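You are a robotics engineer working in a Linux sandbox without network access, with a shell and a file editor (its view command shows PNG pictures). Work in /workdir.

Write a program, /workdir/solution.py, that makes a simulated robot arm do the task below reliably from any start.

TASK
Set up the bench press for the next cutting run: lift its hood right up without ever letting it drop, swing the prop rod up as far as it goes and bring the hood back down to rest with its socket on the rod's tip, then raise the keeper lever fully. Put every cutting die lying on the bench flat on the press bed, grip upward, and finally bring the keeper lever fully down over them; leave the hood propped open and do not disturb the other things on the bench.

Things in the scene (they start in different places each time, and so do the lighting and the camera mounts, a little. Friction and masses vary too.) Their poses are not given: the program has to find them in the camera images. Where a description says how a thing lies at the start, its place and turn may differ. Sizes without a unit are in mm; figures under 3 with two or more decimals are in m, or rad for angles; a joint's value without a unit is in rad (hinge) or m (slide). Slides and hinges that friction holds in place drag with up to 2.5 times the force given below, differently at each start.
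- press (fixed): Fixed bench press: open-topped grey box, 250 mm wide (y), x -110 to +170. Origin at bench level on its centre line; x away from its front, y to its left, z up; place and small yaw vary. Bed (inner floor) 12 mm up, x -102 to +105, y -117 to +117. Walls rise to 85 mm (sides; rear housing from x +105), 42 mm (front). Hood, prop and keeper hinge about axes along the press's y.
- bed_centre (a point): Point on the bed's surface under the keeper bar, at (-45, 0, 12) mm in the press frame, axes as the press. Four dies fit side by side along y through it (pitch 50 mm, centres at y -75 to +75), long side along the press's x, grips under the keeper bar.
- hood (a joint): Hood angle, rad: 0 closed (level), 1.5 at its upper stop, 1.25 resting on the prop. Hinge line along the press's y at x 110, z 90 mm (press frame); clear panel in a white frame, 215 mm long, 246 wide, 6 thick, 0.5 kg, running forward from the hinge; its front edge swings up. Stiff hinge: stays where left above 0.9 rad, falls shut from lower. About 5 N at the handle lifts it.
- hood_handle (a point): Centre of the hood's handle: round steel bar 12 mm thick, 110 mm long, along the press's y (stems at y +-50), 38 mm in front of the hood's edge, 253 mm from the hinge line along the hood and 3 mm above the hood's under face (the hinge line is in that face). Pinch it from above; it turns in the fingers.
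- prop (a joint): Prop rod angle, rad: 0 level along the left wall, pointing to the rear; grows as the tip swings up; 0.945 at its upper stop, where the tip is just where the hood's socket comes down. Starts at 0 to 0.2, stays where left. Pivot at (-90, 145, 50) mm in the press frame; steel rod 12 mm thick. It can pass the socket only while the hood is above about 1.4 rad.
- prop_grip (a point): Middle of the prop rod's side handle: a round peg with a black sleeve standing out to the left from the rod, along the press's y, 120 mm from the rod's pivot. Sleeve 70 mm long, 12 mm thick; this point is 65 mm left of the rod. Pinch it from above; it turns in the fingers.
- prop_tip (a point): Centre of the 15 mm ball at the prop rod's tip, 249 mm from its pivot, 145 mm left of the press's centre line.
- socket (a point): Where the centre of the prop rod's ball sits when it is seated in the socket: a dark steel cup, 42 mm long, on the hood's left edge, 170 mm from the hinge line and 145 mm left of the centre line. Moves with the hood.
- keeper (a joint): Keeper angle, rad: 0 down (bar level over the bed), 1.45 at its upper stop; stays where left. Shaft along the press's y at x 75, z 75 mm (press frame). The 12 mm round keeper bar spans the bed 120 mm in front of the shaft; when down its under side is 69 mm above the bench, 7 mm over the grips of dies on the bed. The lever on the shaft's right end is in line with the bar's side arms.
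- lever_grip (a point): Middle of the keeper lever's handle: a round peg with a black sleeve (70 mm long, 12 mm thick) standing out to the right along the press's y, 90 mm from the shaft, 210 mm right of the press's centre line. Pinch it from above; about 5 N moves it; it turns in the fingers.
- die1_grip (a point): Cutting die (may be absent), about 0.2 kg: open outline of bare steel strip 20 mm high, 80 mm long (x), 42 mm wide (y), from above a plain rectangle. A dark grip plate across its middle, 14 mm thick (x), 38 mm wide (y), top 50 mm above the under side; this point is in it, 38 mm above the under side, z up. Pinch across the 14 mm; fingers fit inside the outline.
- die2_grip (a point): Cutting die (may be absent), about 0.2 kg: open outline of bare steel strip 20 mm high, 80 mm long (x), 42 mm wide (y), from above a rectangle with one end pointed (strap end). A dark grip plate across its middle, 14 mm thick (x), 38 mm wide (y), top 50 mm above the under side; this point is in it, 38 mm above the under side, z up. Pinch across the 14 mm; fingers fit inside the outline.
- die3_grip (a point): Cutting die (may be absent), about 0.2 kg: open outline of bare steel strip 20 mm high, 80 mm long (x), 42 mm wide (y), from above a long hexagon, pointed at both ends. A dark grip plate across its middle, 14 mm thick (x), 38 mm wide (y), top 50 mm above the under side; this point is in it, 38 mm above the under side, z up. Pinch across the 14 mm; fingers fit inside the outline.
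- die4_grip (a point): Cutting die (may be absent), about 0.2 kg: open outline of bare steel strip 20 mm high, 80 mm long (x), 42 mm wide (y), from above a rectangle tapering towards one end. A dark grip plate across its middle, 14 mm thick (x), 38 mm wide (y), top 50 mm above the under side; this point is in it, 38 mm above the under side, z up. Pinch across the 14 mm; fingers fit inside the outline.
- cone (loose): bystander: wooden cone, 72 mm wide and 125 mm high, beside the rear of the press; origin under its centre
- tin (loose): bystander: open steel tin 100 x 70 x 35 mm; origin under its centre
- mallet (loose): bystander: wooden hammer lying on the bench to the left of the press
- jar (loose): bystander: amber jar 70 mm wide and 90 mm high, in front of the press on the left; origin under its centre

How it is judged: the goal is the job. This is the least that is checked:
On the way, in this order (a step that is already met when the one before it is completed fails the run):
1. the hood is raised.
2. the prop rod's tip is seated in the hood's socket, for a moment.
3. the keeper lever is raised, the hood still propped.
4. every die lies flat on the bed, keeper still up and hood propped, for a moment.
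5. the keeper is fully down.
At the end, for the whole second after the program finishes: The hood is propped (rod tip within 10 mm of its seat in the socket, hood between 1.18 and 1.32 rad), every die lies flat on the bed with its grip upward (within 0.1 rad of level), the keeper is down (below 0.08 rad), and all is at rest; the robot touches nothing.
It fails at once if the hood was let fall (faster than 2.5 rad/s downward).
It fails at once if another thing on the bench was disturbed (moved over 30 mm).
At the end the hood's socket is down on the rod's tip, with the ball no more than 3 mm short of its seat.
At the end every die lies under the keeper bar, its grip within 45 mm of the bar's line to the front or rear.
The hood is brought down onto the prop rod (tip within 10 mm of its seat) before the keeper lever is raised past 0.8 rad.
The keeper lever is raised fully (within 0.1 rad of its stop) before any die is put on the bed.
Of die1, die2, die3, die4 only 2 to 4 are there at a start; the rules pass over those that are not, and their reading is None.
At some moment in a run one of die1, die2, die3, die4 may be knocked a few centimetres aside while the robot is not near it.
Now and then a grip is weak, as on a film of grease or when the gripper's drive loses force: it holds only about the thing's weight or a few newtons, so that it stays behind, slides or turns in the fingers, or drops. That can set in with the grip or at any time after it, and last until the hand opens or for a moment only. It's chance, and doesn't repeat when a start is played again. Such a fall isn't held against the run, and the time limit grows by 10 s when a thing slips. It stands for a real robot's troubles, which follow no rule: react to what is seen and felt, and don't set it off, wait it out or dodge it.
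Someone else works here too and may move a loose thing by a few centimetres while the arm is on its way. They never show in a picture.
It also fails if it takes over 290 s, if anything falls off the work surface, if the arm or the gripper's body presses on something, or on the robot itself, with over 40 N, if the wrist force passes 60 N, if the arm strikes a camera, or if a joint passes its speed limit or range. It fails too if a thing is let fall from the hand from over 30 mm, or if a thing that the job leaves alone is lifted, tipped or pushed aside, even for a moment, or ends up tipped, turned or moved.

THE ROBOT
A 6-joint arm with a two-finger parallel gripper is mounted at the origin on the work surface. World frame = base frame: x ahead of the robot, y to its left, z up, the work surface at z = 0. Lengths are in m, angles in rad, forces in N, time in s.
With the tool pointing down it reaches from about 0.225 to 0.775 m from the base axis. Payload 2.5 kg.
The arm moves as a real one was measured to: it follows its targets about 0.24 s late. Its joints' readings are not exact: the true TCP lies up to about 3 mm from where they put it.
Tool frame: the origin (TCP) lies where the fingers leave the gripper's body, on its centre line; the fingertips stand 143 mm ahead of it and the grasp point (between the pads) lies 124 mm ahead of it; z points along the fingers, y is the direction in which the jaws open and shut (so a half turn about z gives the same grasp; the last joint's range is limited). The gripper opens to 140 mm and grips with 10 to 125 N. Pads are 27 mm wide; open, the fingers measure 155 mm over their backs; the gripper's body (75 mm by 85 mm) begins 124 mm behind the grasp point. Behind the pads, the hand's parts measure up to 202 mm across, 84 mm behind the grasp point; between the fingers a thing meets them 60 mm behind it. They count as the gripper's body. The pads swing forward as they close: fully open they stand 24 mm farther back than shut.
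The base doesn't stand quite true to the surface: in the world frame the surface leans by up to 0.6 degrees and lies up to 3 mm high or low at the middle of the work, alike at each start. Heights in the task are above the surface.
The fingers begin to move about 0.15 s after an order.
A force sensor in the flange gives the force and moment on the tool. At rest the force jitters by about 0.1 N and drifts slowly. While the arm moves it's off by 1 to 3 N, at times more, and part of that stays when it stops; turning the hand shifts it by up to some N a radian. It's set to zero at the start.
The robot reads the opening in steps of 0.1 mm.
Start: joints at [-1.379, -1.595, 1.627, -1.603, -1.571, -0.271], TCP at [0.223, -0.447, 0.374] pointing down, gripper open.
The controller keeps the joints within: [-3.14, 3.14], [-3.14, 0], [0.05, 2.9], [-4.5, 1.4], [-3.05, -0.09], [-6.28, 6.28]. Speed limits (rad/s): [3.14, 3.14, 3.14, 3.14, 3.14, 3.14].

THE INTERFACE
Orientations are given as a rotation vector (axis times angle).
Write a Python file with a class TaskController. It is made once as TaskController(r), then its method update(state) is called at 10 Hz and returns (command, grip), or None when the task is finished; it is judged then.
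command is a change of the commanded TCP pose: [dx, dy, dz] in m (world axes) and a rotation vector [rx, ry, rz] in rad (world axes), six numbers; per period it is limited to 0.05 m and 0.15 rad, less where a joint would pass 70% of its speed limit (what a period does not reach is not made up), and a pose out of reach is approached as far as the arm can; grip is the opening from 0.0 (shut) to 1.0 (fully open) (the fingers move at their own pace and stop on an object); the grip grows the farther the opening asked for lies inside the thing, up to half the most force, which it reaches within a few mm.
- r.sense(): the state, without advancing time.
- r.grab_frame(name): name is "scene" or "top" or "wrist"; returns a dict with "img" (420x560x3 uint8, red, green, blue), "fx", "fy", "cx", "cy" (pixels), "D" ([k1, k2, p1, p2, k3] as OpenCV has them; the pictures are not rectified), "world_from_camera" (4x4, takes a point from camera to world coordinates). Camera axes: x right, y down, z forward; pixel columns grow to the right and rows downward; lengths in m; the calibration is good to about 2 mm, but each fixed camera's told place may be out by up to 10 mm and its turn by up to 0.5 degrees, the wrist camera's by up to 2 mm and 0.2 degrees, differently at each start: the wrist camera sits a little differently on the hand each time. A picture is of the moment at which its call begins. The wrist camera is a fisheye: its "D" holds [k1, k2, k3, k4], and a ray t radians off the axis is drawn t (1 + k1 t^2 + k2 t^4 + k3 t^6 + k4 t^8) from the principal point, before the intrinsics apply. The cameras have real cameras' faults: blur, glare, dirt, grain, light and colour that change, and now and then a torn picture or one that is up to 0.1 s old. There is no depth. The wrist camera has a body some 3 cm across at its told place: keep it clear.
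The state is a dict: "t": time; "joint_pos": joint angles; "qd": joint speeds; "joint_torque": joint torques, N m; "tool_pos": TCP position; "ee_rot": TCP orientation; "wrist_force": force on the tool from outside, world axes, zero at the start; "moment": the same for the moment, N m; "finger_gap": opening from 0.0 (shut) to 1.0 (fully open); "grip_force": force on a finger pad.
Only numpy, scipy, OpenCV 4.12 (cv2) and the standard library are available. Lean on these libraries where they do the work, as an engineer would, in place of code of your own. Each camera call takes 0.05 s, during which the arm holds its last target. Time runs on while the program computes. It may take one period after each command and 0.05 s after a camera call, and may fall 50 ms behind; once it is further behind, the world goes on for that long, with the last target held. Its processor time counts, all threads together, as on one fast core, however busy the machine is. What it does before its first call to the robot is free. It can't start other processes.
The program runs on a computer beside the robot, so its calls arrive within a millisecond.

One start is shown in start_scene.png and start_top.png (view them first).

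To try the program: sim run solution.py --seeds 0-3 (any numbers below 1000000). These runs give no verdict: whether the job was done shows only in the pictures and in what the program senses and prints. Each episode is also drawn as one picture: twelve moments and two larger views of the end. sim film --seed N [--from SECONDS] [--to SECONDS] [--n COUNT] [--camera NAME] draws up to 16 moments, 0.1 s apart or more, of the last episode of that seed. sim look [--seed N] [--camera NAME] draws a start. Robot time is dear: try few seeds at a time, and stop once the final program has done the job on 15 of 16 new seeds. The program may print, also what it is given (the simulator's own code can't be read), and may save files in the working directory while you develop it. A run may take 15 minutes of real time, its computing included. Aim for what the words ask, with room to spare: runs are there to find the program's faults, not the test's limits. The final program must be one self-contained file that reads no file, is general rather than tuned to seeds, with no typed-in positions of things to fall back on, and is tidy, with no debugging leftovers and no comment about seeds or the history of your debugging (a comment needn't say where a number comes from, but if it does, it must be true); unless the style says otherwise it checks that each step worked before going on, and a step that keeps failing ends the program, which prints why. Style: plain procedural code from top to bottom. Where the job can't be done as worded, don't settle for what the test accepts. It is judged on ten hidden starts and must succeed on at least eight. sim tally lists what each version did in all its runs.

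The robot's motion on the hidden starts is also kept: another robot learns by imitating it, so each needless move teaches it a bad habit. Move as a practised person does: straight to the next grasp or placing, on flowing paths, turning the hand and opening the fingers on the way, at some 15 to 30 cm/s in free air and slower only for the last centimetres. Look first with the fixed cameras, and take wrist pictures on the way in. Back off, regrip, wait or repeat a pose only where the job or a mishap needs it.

View /workdir/start_scene.png

View /workdir/start_top.png

```bash
cd /workdir; ls -la; sim --help; sim run --help; sim look --help; sim film --help; nproc; python3 -c "import cv2,scipy,numpy;print(cv2.__version__,scipy.__version__,numpy.__version__)"; python3 -c "import matplotlib"
```

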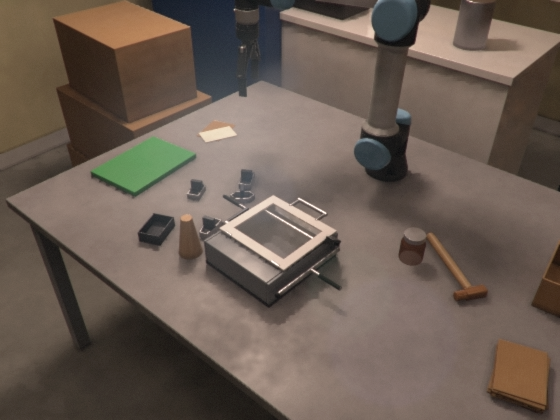

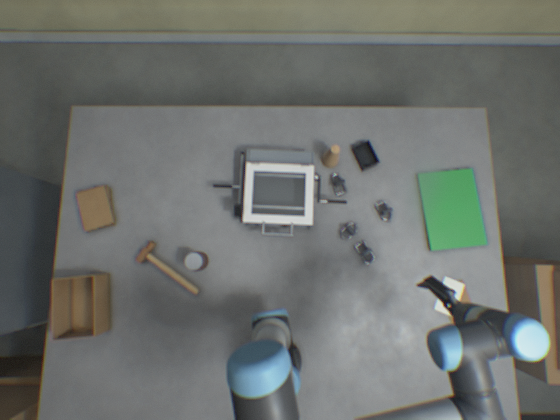

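```text
total 612
drwxr-xr-x  3 agent agent   4096 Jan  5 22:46 .
drwxr-xr-x 23 root  root    4096 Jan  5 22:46 ..
drwxr-xr-x  2 agent agent   4096 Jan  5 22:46 pics
-rw-r--r--  1 agent agent 306275 Jan  1  1970 start_scene.png
-rw-r--r--  1 agent agent 303206 Jan  1  1970 start_top.png
usage: sim [-h] {run,look,film,tally} ...

positional arguments:
  {run,look,film,tally}

options:
  -h, --help            show this help message and exit
usage: sim run [-h] [--seeds SEEDS] [--film] program

positional arguments:
  program

options:
  -h, --help     show this help message and exit
  --seeds SEEDS
  --film
usage: sim look [-h] [--seed SEED] [--camera CAMERA]

options:
  -h, --help       show this help message and exit
  --seed SEED
  --camera CAMERA
usage: sim film [-h] [--seed SEED] [--from START] [--to STOP] [--n N]
                [--camera CAMERA]

options:
  -h, --help       show this help message and exit
  --seed SEED
  --from START
  --to STOP
  --n N
  --camera CAMERA
4
4.12.0 1.16.1 2.3.5
Traceback (most recent call last):
  File "<string>", line 1, in <module>
    import matplotlib
ModuleNotFoundError: No module named 'matplotlib'
```

```bash
cd /workdir; mkdir -p d; cat > cap.py <<'E'
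import numpy as np, pickle, time, os
class TaskController:
    def __init__(s,r):
        s.r=r
    def update(s,st):
        np.set_printoptions(precision=4,suppress=True)
        out={'st':st}
        for n in ['top','scene','wrist']:
            out[n]=[s.r.grab_frame(n) for i in range(4)]
            f=out[n][0]
            if not os.path.exists('d/start1.pkl'): print(n,{k:v for k,v in f.items() if k!='img'})
        i=0
        while os.path.exists(f'd/start{i}.pkl'): i+=1
        if i<1: print(st)
        print(i,os.getcwd())
        pickle.dump(out,open(f'd/start{i}.pkl','wb'))
        return None
E
time sim run cap.py --seeds 0-1; ls d pics; sim look --seed 2 --camera wrist; sim tally
```

```text
seed 0: ran (1.9 s)
  peaks (forces smoothed over 0.04 s; joint_speed as a share of its limit): {'wrist_N': 0.02, 'joint_speed': 0.0}
  printed:
    top {'fx': 320.55625000000003, 'fy': 320.6525, 'cx': 281.67, 'cy': 203.83875, 'D': array([-0.0326,  0.0369, -0.0002, -0.0002, -0.0128]), 'world_from_camera': array([[-0.0101, -0.9876,  0.1564,  0.3687],
           [-0.9999,  0.0096, -0.0044,  0.0011],
           [ 0.0028, -0.1564, -0.9877,  1.2145],
           [ 0.    ,  0.    ,  0.    ,  1.    ]])}
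    scene {'fx': 537.7166666666667, 'fy': 537.7166666666667, 'cx': 285.21666666666664, 'cy': 222.56666666666666, 'D': array([-0.0057,  0.    ,  0.    ,  0.    ,  0.    ]), 'world_from_camera': array([[-0.6398,  0.4771, -0.6025,  1.4575],
           [ 0.7683,  0.4141, -0.488 ,  0.7706],
           [ 0.0167, -0.7752, -0.6315,  1.0569],
           [ 0.    ,  0.    ,  0.    ,  1.    ]])}
    wrist {'fx': 232.00187499999998, 'fy': 232.29062500000003, 'cx': 276.4025, 'cy': 208.84375, 'D': array([-0.0184, -0.0012, -0.0013,  0.    ]), 'world_from_camera': array([[-0.8948, -0.4349, -0.1006,  0.2704],
           [-0.4464,  0.8723,  0.1994, -0.5059],
           [ 0.001 ,  0.2234, -0.9747,  0.4552],
           [ 0.    ,  0.    ,  0.    ,  1.    ]])}
    1 /workdir
seed 1: ran (1.9 s)
  peaks (forces smoothed over 0.04 s; joint_speed as a share of its limit): {'wrist_N': 0.02, 'joint_speed': 0.0}
  printed:
    top {'fx': 320.55625000000003, 'fy': 320.6525, 'cx': 281.67, 'cy': 203.83875, 'D': array([-0.0326,  0.0369, -0.0002, -0.0002, -0.0128]), 'world_from_camera': array([[-0.0201, -0.9862,  0.1642,  0.3455],
           [-0.9998,  0.0206,  0.0009,  0.0128],
           [-0.0043, -0.1642, -0.9864,  1.2333],
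           [ 0.    ,  0.    ,  0.    ,  1.    ]])}
    scene {'fx': 537.7166666666667, 'fy': 537.7166666666667, 'cx': 285.21666666666664, 'cy': 222.56666666666666, 'D': array([-0.0057,  0.    ,  0.    ,  0.    ,  0.    ]), 'world_from_camera': array([[-0.6267,  0.4816, -0.6126,  1.462 ],
           [ 0.7791,  0.3996, -0.483 ,  0.7481],
           [ 0.0122, -0.78  , -0.6257,  1.0162],
           [ 0.    ,  0.    ,  0.    ,  1.    ]])}
    wrist {'fx': 232.00187499999998, 'fy': 232.29062500000003, 'cx': 276.4025, 'cy': 208.84375, 'D': array([-0.0184, -0.0012, -0.0013,  0.    ]), 'world_from_camera': array([[-0.8948, -0.4349, -0.1006,  0.2704],
           [-0.4464,  0.8723,  0.1994, -0.5059],
           [ 0.001 ,  0.2234, -0.9747,  0.4552],
           [ 0.    ,  0.    ,  0.    ,  1.    ]])}
    {'t': 0.0, 'joint_pos': array([-1.3793, -1.5945,  1.6272, -1.6035, -1.5708, -0.2713]), 'qd': array([-0.    ,  0.0001, -0.0002, -0.0005,  0.0017,  0.0009]), 'joint_torque': array([  0.2287, -22.5676, -23.7105,  -2.6567,   0.0264,   0.0112]), 'tool_pos': array([ 0.2232, -0.4474,  0.3743]), 'ee_rot': array([ 2.6717, -1.6528, -0.    ]), 'wrist_force': array([0., 0., 0.]), 'moment': array([0.0076, 0.005 , 0.0029]), 'grip_force': 0.0, 'finger_gap': 0.9996}
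    0 /workdir
2 run
d:
start0.pkl
start1.pkl

pics:
picture: /workdir/pics/look_1.png
version 1, cap.py: 2 runs, on seeds 0-1; peak wrist force 0 N, highest fall 0 mm, largest shift of a thing to be left alone 0 mm
The program as it stands hasn't run.

real	0m7.673s
user	0m0.039s
sys	0m0.008s
```

View /workdir/pics/look_1.png

```bash
cd /workdir; cat > v.py <<'E'
import pickle,cv2,numpy as np
rows=[]
for i in (1,0):
    d=pickle.load(open(f'd/start{i}.pkl','rb'))
    a=np.mean([f['img'] for f in d['top']],0).astype(np.uint8)[110:290,190:430]
    b=np.mean([f['img'] for f in d['scene']],0).astype(np.uint8)[140:320,130:370]
    rows.append(np.hstack([cv2.resize(x,None,fx=4,fy=4,interpolation=cv2.INTER_CUBIC) for x in (a,b)]))
cv2.imwrite('o.png',np.vstack(rows)[...,::-1])
E
python3 v.py
```

View /workdir/o.png

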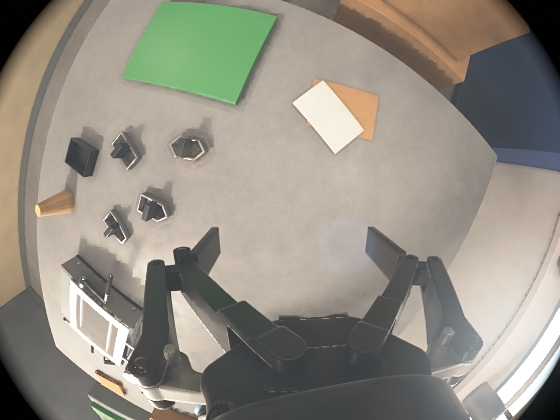

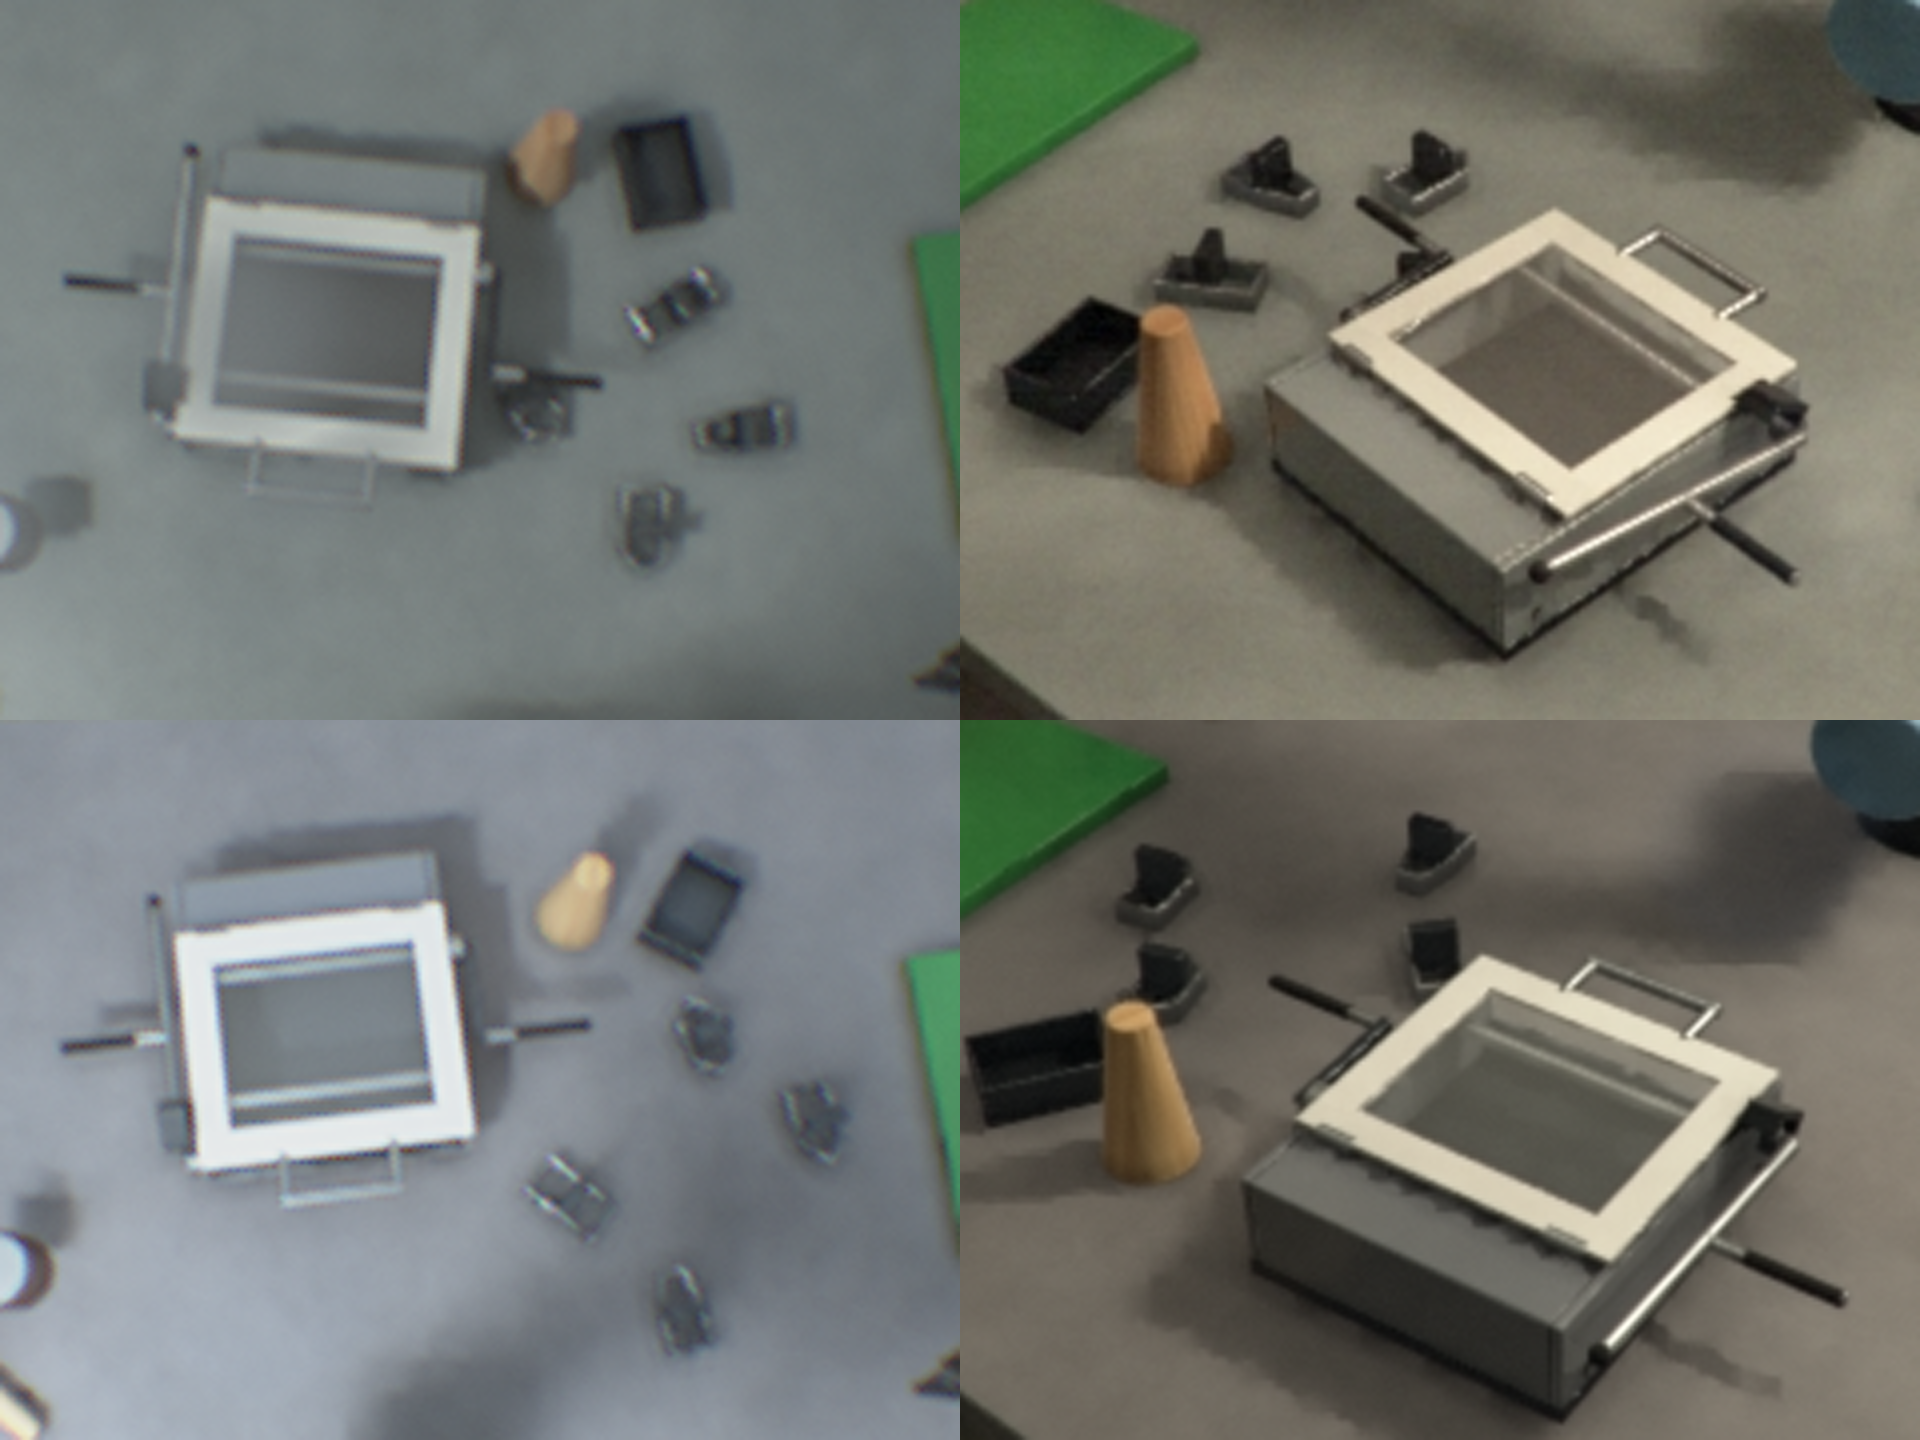

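```bash
cd /workdir; cat > cap.py <<'E'
import numpy as np, pickle
class TaskController:
    def __init__(s,r):
        s.r=r
    def update(s,st):
        out={'st':st}
        for n in ['top','scene','wrist']:
            out[n]=[s.r.grab_frame(n) for i in range(2)]
        k='%d'%(out['top'][0]['world_from_camera'][0,3]*1e6)
        print('KEY',k)
        pickle.dump(out,open(f'd/k{k}.pkl','wb'))
        return None
E
mv d/start1.pkl d/s0.pkl; mv d/start0.pkl d/s1.pkl
sim run cap.py --seeds 2-19 | awk '/^seed/{s=$2+0} /KEY/{system("mv d/k"$2".pkl d/s"s".pkl")}'; ls d
cat > v.py <<'E'
import pickle,cv2,numpy as np
for n,sl in (('top',np.s_[110:300,180:440]),('scene',np.s_[135:325,110:370])):
    ims=[cv2.resize(pickle.load(open(f'd/s{i}.pkl','rb'))[n][0]['img'][sl],None,fx=1.8,fy=1.8,interpolation=cv2.INTER_CUBIC) for i in range(20)]
    cv2.imwrite(n+'.png',np.vstack([np.hstack(ims[i:i+4]) for i in range(0,20,4)])[...,::-1])
E
python3 v.py
```

View /workdir/top.png

View /workdir/scene.png

```text
s0.pkl
s1.pkl
s10.pkl
s11.pkl
s12.pkl
s13.pkl
s14.pkl
s15.pkl
s16.pkl
s17.pkl
s18.pkl
s19.pkl
s2.pkl
s3.pkl
s4.pkl
s5.pkl
s6.pkl
s7.pkl
s8.pkl
s9.pkl
```

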